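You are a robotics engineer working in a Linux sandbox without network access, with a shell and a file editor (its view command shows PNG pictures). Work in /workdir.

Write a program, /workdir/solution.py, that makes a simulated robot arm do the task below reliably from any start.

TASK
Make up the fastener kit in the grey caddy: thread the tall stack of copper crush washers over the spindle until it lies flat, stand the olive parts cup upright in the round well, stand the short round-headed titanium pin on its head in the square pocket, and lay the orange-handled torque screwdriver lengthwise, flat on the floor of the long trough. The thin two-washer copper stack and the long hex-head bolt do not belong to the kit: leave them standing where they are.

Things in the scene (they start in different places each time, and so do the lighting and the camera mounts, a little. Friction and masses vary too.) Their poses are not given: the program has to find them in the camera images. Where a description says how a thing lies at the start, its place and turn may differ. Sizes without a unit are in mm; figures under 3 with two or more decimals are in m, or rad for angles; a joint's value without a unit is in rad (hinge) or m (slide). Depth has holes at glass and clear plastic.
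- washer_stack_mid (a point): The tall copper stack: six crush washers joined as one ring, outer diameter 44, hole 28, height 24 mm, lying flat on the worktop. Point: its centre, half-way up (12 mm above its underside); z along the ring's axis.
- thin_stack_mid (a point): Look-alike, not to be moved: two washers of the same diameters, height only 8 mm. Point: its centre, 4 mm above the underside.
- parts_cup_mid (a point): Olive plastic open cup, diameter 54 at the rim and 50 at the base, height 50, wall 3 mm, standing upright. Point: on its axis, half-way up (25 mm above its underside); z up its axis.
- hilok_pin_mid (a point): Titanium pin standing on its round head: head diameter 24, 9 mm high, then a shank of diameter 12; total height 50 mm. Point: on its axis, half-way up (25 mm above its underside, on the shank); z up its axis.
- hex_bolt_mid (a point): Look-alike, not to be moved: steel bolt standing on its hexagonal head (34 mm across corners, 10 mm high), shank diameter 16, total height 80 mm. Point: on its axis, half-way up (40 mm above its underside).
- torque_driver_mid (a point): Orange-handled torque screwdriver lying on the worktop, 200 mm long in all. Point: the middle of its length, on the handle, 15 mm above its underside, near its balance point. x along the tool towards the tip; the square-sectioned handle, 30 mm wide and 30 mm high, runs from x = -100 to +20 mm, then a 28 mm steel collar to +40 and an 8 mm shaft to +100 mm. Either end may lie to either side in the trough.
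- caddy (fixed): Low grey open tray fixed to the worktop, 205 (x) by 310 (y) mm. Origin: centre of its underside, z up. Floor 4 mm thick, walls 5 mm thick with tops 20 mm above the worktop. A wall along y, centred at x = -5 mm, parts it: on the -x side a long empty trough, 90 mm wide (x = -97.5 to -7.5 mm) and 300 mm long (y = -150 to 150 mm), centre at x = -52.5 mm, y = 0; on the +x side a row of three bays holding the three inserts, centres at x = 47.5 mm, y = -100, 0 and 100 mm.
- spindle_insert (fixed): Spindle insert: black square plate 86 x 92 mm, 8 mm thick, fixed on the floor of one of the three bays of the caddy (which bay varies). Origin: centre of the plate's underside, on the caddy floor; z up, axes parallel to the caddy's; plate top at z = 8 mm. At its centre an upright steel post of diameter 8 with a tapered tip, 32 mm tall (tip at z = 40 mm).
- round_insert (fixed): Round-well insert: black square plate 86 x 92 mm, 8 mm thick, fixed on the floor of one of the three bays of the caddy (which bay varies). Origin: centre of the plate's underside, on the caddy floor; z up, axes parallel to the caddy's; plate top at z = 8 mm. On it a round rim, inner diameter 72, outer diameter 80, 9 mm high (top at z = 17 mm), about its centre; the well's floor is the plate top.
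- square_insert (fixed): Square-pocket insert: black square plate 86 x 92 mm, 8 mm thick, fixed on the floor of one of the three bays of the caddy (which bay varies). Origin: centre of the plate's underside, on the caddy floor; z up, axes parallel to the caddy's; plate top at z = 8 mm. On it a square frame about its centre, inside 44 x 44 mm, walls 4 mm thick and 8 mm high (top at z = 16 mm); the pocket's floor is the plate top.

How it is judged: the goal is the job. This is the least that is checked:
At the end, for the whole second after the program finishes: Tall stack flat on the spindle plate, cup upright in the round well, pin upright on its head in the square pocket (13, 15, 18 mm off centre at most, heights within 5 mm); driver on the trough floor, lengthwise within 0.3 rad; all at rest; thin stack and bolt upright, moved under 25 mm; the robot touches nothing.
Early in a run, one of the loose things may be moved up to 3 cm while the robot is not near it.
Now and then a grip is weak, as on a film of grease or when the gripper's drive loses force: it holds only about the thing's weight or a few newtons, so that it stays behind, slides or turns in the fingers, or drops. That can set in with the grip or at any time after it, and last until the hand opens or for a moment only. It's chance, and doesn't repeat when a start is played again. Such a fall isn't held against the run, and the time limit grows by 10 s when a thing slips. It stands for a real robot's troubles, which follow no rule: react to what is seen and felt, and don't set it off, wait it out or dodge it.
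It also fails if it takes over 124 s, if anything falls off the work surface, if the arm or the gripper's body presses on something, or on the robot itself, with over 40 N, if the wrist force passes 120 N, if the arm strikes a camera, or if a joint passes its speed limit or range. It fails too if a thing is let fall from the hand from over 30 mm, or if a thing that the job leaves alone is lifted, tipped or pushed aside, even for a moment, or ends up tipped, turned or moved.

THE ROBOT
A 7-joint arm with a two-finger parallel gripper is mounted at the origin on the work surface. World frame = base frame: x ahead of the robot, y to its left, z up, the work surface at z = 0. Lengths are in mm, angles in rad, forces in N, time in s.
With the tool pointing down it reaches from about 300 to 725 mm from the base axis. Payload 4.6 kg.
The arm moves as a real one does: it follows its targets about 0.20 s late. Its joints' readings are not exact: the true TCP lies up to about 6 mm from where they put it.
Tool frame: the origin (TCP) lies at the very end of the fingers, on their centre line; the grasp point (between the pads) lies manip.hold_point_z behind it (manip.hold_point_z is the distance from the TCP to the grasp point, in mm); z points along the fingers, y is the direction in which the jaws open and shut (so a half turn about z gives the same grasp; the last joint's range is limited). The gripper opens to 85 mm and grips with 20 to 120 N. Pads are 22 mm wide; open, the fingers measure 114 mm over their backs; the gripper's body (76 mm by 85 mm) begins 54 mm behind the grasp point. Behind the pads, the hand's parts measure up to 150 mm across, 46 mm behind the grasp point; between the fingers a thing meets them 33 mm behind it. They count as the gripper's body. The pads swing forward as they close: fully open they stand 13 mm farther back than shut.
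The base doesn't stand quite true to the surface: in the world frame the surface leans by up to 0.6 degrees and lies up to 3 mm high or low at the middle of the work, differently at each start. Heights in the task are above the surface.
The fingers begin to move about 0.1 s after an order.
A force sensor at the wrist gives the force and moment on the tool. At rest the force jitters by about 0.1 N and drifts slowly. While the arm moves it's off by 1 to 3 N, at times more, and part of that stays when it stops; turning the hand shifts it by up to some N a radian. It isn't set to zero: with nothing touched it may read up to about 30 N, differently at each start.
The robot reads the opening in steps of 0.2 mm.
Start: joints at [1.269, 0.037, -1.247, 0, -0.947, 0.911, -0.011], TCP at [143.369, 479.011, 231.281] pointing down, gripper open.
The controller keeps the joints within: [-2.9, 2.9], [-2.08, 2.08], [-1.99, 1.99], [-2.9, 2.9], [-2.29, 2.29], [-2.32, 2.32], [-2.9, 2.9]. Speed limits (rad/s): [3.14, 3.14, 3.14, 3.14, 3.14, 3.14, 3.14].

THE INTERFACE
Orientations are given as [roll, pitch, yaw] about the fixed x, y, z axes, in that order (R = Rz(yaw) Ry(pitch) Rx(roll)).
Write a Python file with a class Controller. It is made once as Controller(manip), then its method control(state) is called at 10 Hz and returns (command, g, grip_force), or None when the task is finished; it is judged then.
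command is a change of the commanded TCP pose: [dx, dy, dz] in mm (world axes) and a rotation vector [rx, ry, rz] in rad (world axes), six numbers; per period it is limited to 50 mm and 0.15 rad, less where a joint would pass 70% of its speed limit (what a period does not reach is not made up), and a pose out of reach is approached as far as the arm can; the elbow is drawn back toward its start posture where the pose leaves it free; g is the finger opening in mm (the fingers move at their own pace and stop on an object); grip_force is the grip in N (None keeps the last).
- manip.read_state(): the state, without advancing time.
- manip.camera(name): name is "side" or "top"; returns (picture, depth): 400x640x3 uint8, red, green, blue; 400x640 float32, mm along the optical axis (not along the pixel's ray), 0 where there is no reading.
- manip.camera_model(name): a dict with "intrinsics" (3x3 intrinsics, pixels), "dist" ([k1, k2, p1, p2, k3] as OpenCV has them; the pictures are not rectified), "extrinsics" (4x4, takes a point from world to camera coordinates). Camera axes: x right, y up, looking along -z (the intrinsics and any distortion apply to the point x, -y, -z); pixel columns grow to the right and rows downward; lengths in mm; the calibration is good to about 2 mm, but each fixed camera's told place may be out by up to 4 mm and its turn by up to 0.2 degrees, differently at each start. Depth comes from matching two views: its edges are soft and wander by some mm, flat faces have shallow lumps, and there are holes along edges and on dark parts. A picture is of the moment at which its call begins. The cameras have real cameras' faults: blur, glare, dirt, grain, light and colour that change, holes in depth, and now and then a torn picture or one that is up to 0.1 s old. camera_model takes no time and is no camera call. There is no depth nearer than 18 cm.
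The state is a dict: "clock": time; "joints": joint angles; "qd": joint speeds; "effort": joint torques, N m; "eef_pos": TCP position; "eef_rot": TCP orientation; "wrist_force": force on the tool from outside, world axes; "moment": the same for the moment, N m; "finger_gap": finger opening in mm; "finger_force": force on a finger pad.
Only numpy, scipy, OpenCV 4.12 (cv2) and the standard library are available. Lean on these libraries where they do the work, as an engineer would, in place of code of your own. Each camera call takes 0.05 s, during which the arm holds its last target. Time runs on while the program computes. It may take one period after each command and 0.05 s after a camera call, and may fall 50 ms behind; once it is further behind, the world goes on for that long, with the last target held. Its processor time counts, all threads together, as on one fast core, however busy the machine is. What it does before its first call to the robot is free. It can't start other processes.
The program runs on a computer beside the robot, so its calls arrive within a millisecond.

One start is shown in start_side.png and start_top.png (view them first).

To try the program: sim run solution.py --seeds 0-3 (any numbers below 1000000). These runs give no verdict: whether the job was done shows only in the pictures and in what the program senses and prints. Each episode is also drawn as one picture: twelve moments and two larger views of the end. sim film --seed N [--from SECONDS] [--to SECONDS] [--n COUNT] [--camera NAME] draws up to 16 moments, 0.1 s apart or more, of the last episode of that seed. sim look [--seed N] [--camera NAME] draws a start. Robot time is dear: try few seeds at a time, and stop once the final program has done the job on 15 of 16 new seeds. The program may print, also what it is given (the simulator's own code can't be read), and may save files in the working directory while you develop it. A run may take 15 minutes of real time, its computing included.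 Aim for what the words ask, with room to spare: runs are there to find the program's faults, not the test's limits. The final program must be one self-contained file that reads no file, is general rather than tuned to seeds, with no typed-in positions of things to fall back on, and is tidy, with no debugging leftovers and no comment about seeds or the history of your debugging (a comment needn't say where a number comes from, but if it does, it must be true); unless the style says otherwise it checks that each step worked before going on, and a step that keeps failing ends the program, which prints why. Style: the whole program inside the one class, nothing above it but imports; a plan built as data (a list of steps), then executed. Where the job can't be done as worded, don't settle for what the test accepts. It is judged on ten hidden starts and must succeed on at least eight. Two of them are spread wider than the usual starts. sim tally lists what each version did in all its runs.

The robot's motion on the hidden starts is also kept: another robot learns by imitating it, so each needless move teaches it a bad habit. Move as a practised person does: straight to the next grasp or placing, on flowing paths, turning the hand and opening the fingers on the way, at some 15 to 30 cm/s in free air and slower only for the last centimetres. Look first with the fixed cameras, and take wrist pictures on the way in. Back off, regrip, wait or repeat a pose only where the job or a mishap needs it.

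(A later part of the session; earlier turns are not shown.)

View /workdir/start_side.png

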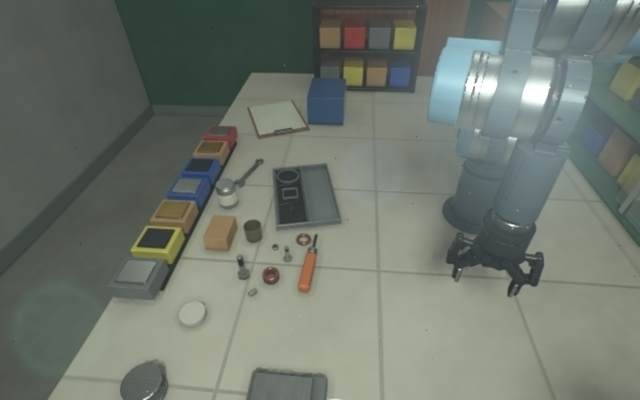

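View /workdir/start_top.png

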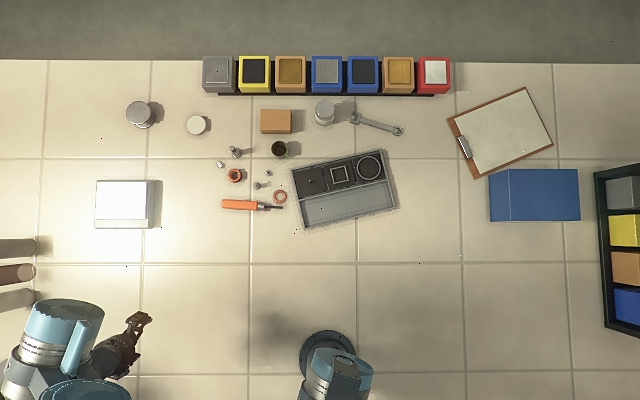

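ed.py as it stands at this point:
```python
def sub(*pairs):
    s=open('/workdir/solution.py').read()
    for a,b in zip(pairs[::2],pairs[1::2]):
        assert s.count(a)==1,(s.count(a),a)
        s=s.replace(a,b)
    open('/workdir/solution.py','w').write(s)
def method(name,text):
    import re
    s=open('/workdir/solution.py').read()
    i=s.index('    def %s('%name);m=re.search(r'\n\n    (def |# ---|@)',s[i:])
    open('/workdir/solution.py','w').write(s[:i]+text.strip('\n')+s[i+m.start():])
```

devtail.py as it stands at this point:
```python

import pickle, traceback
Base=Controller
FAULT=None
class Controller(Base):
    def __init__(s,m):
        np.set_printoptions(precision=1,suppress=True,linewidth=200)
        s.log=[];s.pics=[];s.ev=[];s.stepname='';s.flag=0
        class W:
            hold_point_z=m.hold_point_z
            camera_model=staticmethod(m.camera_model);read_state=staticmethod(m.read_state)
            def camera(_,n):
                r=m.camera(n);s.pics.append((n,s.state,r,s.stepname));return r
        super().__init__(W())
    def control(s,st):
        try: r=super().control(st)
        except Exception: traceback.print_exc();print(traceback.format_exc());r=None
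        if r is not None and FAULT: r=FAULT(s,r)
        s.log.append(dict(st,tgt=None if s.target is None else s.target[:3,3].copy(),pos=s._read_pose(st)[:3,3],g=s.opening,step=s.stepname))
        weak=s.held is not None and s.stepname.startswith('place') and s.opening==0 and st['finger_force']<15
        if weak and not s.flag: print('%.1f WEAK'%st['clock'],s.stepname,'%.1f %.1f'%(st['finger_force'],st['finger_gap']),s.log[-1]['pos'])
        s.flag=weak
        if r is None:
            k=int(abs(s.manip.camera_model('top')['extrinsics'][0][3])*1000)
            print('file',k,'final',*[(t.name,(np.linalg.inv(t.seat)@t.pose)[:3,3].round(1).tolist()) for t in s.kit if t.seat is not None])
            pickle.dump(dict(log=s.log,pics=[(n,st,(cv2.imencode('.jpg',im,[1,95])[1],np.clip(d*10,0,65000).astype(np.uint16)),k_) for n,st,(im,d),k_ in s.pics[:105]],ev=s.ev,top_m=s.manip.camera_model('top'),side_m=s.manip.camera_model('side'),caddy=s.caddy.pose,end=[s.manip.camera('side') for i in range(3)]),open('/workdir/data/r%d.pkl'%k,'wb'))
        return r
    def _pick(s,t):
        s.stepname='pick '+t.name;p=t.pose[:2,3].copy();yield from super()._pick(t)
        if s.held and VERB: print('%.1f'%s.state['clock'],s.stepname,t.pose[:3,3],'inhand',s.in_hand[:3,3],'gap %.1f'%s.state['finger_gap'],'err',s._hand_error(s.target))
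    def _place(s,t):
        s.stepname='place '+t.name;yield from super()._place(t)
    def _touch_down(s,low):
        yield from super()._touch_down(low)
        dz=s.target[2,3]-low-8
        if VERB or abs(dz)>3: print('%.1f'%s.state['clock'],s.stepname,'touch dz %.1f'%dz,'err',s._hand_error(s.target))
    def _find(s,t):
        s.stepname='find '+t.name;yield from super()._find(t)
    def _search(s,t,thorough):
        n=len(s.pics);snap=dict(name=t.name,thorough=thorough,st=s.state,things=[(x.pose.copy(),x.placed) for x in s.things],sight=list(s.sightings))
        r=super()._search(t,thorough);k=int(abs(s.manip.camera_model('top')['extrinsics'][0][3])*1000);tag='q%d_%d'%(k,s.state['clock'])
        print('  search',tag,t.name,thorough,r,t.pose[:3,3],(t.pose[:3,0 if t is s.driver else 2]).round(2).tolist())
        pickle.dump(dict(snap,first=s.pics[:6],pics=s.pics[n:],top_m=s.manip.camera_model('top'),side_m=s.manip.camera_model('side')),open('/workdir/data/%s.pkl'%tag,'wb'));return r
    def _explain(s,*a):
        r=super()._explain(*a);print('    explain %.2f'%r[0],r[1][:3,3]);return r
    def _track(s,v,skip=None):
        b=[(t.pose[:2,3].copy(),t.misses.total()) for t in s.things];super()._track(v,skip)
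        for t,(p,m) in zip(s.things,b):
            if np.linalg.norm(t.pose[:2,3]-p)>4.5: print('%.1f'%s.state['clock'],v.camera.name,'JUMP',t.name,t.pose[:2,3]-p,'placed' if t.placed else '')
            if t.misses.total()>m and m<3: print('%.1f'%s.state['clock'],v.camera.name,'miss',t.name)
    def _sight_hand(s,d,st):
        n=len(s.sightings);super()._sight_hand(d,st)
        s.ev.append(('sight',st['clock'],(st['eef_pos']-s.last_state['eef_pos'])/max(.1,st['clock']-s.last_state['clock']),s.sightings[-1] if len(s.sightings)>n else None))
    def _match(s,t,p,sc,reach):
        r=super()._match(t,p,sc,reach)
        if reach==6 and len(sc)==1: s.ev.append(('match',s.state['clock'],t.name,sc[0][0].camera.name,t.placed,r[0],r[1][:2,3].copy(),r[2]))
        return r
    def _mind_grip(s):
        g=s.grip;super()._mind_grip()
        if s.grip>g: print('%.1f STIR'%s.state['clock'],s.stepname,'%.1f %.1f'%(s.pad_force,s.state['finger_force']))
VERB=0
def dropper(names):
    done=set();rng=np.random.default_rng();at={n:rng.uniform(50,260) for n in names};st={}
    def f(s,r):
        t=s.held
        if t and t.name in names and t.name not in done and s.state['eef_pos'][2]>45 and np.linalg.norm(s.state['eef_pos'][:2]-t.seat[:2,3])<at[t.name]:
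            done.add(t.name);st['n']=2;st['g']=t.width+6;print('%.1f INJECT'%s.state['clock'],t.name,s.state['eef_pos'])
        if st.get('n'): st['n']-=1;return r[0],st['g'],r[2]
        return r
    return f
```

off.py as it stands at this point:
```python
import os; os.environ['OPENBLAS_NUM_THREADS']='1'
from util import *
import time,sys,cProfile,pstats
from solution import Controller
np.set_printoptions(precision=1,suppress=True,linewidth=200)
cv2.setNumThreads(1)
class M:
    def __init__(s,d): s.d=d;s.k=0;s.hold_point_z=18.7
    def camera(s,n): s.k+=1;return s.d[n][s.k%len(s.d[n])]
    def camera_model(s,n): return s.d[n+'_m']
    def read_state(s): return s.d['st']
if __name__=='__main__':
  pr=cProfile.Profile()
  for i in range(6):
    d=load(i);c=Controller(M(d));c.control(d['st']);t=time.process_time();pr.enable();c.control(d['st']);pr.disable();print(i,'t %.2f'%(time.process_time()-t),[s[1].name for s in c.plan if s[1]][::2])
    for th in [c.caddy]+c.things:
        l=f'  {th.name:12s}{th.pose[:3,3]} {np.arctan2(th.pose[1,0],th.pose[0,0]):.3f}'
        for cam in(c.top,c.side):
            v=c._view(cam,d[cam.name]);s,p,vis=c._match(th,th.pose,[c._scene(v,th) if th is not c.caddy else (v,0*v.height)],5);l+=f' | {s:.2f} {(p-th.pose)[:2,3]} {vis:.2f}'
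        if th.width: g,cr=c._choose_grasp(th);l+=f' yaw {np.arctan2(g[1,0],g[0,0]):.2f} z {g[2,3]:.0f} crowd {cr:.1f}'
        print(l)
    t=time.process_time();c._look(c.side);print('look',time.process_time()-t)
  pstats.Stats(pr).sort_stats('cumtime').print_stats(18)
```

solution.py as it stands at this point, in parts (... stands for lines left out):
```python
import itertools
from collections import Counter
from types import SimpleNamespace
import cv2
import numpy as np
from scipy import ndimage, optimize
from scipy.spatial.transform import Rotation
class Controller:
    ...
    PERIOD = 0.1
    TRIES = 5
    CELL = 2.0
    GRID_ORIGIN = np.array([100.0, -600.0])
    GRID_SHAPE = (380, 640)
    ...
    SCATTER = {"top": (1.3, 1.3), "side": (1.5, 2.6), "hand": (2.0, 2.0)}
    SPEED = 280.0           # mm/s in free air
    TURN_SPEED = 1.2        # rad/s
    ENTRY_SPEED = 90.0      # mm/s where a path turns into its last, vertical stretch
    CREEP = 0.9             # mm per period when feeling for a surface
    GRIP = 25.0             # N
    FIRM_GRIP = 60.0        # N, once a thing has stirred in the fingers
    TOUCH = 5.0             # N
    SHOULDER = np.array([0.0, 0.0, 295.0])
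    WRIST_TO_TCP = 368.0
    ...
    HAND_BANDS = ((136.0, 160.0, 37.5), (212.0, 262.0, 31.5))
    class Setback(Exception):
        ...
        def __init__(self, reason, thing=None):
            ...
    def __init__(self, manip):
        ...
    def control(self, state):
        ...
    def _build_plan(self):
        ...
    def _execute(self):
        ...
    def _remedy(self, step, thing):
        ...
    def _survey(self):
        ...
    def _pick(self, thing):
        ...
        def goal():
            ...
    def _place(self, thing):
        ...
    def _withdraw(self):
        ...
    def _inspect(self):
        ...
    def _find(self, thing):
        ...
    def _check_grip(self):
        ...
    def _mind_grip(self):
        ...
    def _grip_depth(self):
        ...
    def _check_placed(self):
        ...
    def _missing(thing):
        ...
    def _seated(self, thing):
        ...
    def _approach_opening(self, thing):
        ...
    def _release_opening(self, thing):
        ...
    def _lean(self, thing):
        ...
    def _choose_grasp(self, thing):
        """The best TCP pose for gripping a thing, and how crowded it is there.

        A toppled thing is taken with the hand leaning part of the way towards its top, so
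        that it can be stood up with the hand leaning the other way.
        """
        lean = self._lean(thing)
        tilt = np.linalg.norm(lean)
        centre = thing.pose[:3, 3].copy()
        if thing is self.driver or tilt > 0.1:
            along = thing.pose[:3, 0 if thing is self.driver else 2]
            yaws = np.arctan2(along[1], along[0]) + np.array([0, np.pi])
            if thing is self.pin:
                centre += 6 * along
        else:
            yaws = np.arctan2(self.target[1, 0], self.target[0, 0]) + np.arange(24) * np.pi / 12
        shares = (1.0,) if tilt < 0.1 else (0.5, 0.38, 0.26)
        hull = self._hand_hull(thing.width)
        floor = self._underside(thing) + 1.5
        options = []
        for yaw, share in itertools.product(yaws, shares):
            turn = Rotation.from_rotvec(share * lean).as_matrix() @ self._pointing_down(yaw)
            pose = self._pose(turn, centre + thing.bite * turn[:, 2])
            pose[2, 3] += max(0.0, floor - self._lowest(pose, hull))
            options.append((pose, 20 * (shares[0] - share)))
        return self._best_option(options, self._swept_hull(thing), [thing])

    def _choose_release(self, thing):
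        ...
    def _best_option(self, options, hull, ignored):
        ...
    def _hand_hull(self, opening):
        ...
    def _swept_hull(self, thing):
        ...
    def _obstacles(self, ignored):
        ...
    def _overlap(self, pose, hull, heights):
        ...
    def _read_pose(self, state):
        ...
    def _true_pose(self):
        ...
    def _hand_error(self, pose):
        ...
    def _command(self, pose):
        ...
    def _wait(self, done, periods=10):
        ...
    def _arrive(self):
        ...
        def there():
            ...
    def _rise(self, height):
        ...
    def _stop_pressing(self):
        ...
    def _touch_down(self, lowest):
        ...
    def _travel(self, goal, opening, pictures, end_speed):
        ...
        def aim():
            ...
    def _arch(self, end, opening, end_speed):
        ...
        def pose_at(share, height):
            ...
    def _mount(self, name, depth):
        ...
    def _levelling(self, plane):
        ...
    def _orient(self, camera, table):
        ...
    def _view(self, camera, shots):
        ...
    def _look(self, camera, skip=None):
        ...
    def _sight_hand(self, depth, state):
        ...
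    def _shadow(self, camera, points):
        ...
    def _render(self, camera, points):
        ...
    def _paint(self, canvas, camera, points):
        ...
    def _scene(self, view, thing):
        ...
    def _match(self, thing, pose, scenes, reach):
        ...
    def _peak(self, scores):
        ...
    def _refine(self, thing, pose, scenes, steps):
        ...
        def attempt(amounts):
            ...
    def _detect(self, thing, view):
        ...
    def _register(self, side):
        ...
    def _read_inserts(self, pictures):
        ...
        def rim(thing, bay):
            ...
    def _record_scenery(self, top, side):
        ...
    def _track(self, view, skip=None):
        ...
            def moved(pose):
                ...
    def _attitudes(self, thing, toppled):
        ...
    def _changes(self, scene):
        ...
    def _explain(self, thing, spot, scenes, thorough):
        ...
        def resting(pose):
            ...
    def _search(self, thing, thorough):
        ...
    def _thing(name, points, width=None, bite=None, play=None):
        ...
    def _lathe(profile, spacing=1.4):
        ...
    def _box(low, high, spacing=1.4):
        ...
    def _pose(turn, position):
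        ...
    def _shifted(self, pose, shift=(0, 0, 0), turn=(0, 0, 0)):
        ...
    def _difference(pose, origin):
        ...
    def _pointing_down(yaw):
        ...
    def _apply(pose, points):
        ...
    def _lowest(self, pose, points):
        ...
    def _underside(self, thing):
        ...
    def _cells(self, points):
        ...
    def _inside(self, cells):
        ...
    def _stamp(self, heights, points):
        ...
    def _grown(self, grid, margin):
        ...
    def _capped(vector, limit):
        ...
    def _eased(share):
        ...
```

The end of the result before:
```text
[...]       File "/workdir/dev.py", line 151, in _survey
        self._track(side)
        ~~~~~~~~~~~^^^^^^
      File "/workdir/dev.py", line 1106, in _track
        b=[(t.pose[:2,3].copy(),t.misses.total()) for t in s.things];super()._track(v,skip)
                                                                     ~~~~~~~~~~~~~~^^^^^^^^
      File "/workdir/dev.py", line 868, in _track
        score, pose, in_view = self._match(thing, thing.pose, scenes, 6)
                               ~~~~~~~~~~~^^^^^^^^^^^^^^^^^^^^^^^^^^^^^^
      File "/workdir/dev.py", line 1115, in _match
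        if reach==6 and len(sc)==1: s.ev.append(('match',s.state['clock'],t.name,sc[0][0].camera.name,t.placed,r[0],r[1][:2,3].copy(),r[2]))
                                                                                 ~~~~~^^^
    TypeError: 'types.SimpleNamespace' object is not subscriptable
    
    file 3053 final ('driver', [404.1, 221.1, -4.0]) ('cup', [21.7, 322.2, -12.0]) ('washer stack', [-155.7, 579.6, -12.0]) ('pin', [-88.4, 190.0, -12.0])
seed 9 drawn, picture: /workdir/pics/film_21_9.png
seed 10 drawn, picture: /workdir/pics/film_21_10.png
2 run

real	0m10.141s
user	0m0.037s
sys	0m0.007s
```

```bash
cd /workdir; sed -i 's/sc\[0\]\[0\]/sc[0]/; s/traceback.print_exc();//' devtail.py; sed -i 's/ if th is not c.caddy else (v,0\*v.height)//' off.py; python3 - <<'E'
from ed import *
sub('''            if thing is self.pin:
                centre += 6 * along
''','''            # Towards the driver's balance point, and away from the pin's head.
            centre += {"driver": -4, "pin": 6}.get(thing.name, 0) * along
''')
E
python3 off.py 2>&1 | grep -E "^[0-9] t|Error"
(cat solution.py devtail.py; echo "FAULT=dropper(['pin','cup','washer stack','driver'])") > dev.py; time sim run dev.py --seeds 9-10
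```

```text
0 t 0.93 ['driver', 'cup', 'washer stack', 'pin']
1 t 1.01 ['driver', 'cup', 'washer stack', 'pin']
2 t 1.03 ['driver', 'cup', 'washer stack', 'pin']
3 t 1.03 ['driver', 'cup', 'washer stack', 'pin']
4 t 1.05 ['driver', 'cup', 'washer stack', 'pin']
5 t 0.76 ['driver', 'cup', 'washer stack', 'pin']
seed 9: stopped at 74.16 s: the program stopped with an error, or used up its computing time (74.16 s, 4.51 s of it while the program computed)
  peaks (forces smoothed over 0.04 s; joint_speed as a share of its limit): {'wrist_N': 96.48, 'joint_speed': 0.28}
  printed:
    Traceback (most recent call last):
      File "/workdir/dev.py", line 1085, in control
        pickle.dump(dict(log=s.log,pics=[(n,st,(cv2.imencode('.jpg',im,[1,95])[1],np.clip(d*10,0,65000).astype(np.uint16)),k_) for n,st,(im,d),k_ in s.pics[:105]],ev=s.ev,top_m=s.manip.camera_model('top'),side_m=s.manip.camera_model('side'),caddy=s.caddy.pose,end=[s.manip.camera('side') for i in range(3)]),open('/workdir/data/r%d.pkl'%k,'wb'))
        ~~~~~~~~~~~^^^^^^^^^^^^^^^^^^^^^^^^^^^^^^^^^^^^^^^^^^^^^^^^^^^^^^^^^^^^^^^^^^^^^^^^^^^^^^^^^^^^^^^^^^^^^^^^^^^^^^^^^^^^^^^^^^^^^^^^^^^^^^^^^^^^^^^^^^^^^^^^^^^^^^^^^^^^^^^^^^^^^^^^^^^^^^^^^^^^^^^^^^^^^^^^^^^^^^^^^^^^^^^^^^^^^^^^^^^^^^^^^^^^^^^^^^^^^^^^^^^^^^^^^^^^^^^^^^^^^^^^^^^^^^^^^^^^^^^^^^^^^^^^^^^^^^^^^^^^^^^^^^^^^^^^^^^^^^^^^^^^^^
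    OSError: [Errno 27] File too large
    1.8 side JUMP cup [-12.5  20.2] 
    5.8 INJECT driver [476.4  -3.   88.9]
    6.0 STIR place driver 24.8 0.0
    6.0 WEAK place driver 0.0 36.0 [483.3 -57.   92.5]
    6.3 s: the driver slipped out of the fingers; trying again.
        explain 0.75 [485.5 -57.3  19. ]
        explain 0.38 [ 559.9 -317.7   19. ]
        explain 0.03 [559.1  36.9  27. ]
      search q31723_6 driver False False [ 494.2 -115.1   15. ] [-0.18, 0.98, -0.0]
        explain 0.92 [485.4 -61.3  32. ]
      search q31723_9 driver True True [485.4 -61.3  32. ] [-0.17, 0.98, 0.13]
    18.2 side JUMP driver [  3.7 -10.2] placed
    20.2 side JUMP driver [ 1.2 12.1] placed
    22.2 INJECT cup [ 590.3 -151.6   84.2]
    22.4 STIR place cup 26.4 0.0
    22.4 WEAK place cup 0.0 60.0 [ 597.1 -179.5   74. ]
    22.9 place cup touch dz 28.9 err [3.6 1.5 0. ]
    22.9 s: the cup slipped out of the fingers; trying again.
        explain 0.94 [ 616.8 -195.7   37. ]
      search q31723_23 cup False False [ 605.6 -193.1   25. ] [-0.0, 0.0, 1.0]
        explain 0.92 [ 616.  -195.9   37. ]
      search q31723_25 cup True True [ 616.  -195.9   37. ] [0.0, 0.0, 1.0]
    36.8 INJECT washer stack [447.1  26.7  47.6]
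    37.0 STIR place washer stack 25.7 0.0
    37.0 WEAK place washer stack 0.0 49.9 [479.9  -0.9  71.8]
    37.2 s: the washer stack slipped out of the fingers; trying again.
        explain 0.92 [502.6  -9.3  12. ]
      search q31723_37 washer stack False True [502.6  -9.3  12. ] [0.0, 0.0, 1.0]
    48.7 INJECT pin [ 607.6 -137.   110.2]
    49.0 STIR place pin 26.0 0.0
    49.0 WEAK place pin 0.0 17.9 [ 609.9 -202.8  112.4]
    49.2 s: the pin slipped out of the fingers; trying again.
        explain 0.10 [ 635.5 -225.7   37. ]
        explain 0.71 [ 610.7 -198.4   37. ]
        explain 0.39 [ 597.4 -434.1   25. ]
        explain -0.04 [786.2 -21.6  25. ]
      search q31723_49 pin False False [ 616.7 -253.7   25. ] [-0.0, -0.0, 1.0]
        explain 0.66 [ 611.4 -198.1   37. ]
        explain 0.29 [ 554.7 -366.8   13.6]
        explain 0.05 [ 642.9 -245.    21.6]
      search q31723_52 pin True True [ 611.4 -198.1   37. ] [0.0, 0.0, 1.0]
    57.8 pick pin touch dz 29.7 err [4.2 1.3 0. ]
    58.9 side JUMP cup [-7.2  6. ] placed
    61.7 place pin touch dz -4.5 err [4.5 1.1 0. ]
    62.0 top JUMP cup [-5.9 -3.3] placed
    63.0 side JUMP pin [-8.2  1.2] placed
    63.0 s: the pin has not been seen in its seat; trying again.
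        explain 0.68 [ 610.7 -289.2   37. ]
        explain 0.12 [ 662.7 -340.1   29. ]
        explain 0.11 [ 551.2 -392.8   25. ]
        explain 0.22 [ 603.9 -241.8   37. ]
        explain 0.01 [778.2 -16.3  25. ]
      search q31723_63 pin False False [ 610.5 -291.6   37. ] [0.0, -0.0, 1.0]
        explain 0.82 [ 610.  -290.2   37.7]
      search q31723_65 pin True True [ 610.  -290.2   37.7] [-0.02, 0.24, 0.97]
    73.8 s: the kit is complete.
    file 31723 final ('driver', [0.5, -2.2, 0.0]) ('cup', [-9.7, 3.9, 0.0]) ('washer stack', [-0.0, -0.2, 0.0]) ('pin', [0.3, 4.7, 0.0])
seed 10: ran (86.85 s, 3.65 s of it while the program computed)
  peaks (forces smoothed over 0.04 s; joint_speed as a share of its limit): {'wrist_N': 27.49, 'joint_speed': 0.53}
  printed:
    5.4 INJECT driver [422.5  32.4  74.5]
    5.7 STIR place driver 24.8 0.0
    5.7 WEAK place driver 0.0 36.0 [442.5 -29.3  73.4]
    5.9 s: the driver slipped out of the fingers; trying again.
        explain 0.94 [381.7 -20.3  15. ]
      search q3053_6 driver False True [381.7 -20.3  15. ] [0.04, -1.0, 0.0]
    15.7 INJECT cup [604.1 -70.   94.6]
    15.9 STIR place cup 26.3 0.0
    15.9 WEAK place cup 0.0 60.0 [ 589.8 -123.3   95.3]
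    16.3 s: the cup slipped out of the fingers; trying again.
        explain 0.90 [ 582.5 -112.6   37. ]
      search q3053_16 cup False False [ 565.9 -204.    25. ] [0.0, -0.0, 1.0]
        explain 0.92 [ 582.2 -114.    37. ]
      search q3053_19 cup True True [ 582.2 -114.    37. ] [0.0, 0.0, 1.0]
    33.3 INJECT washer stack [560.6   7.1 119.6]
    33.5 STIR place washer stack 25.6 0.0
    33.5 WEAK place washer stack 0.0 49.9 [564.8 -46.8 118.7]
    33.9 s: the washer stack slipped out of the fingers; trying again.
    34.2 side JUMP driver [-7.8 -1.3] placed
        explain 0.33 [501.2 -88.1  16. ]
        explain 0.03 [776.7 -62.5  12. ]
        explain 0.10 [635.  -37.7  24. ]
      search q3053_34 washer stack False False [ 570.1 -116.4   12. ] [-0.0, -0.0, 1.0]
        explain 0.90 [492.9 -76.6  26. ]
      search q3053_36 washer stack True True [492.9 -76.6  26. ] [-0.94, 0.33, 0.0]
    42.1 pick washer stack touch dz 7.0 err [-0.6  6.2  0. ]
    42.5 WEAK place washer stack 14.3 43.5 [497.3 -84.9  31.3]
    42.8 STIR place washer stack 24.5 20.3
    44.6 side JUMP driver [10.8  9.8] placed
    47.0 s: the washer stack slipped out of the fingers; trying again.
        explain 0.70 [ 578.5 -144.9   24. ]
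        explain 0.11 [ 490.7 -460.2   12. ]
      search q3053_47 washer stack False False [ 572.9 -149.2   26. ] [-0.0, 0.0, 1.0]
        explain 0.91 [ 577.2 -144.5   24. ]
      search q3053_50 washer stack True True [ 577.2 -144.5   24. ] [0.0, 0.0, 1.0]
    50.3 s: the driver is not in its seat; trying again.
        explain 0.91 [ 471.5 -121.7   19. ]
      search q3053_50 driver False False [ 473.  -123.7   19. ] [0.13, -0.99, 0.0]
        explain 0.90 [ 471.7 -123.4   19. ]
      search q3053_51 driver True True [ 471.7 -123.4   19. ] [0.06, -1.0, 0.0]
    58.4 pick driver touch dz -6.9 err [-0.5  6.1  0. ]
    61.9 place driver touch dz -5.7 err [-0.3  6.3  0. ]
    65.8 INJECT pin [537.5 142.3  51.8]
    66.0 STIR place pin 25.4 0.0
    66.0 WEAK place pin 0.0 17.9 [544.8 117.1  76.2]
    66.3 s: the pin slipped out of the fingers; trying again.
        explain 0.45 [571.2 -54.5  37. ]
        explain 0.38 [517.1 137.3  25. ]
        explain 0.04 [451.5 573.1  61.4]
      search q3053_66 pin False False [565.7  42.4  25. ] [-0.0, -0.0, 1.0]
        explain 0.89 [499.8 123.8   9.6]
      search q3053_69 pin True True [499.8 123.8   9.6] [-0.98, 0.16, -0.14]
    74.7 pick pin touch dz -6.7 err [-0.4  6.4  0. ]
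    81.0 s: the pin has not been seen in its seat; trying again.
        explain 0.28 [ 552.7 -534.5   25. ]
        explain 0.10 [ 553.2 -233.2   37. ]
        explain 0.19 [ 161.1 -254.2   25. ]
      search q3053_80 pin False False [590.1 -50.8  37. ] [-0.0, -0.0, 1.0]
        explain 0.83 [590.6 -46.5  37. ]
      search q3053_83 pin True True [590.6 -46.5  37. ] [0.0, 0.0, 1.0]
    85.3 s: the kit is complete.
    file 3053 final ('driver', [0.6, 0.0, 0.0]) ('cup', [0.2, 1.3, 0.0]) ('washer stack', [3.7, 5.8, 0.0]) ('pin', [-1.3, 4.8, 0.0])
seed 9 drawn, picture: /workdir/pics/film_23_9.png
seed 10 drawn, picture: /workdir/pics/film_23_10.png
2 run

real	3m46.720s
user	0m0.032s
sys	0m0.004s
```

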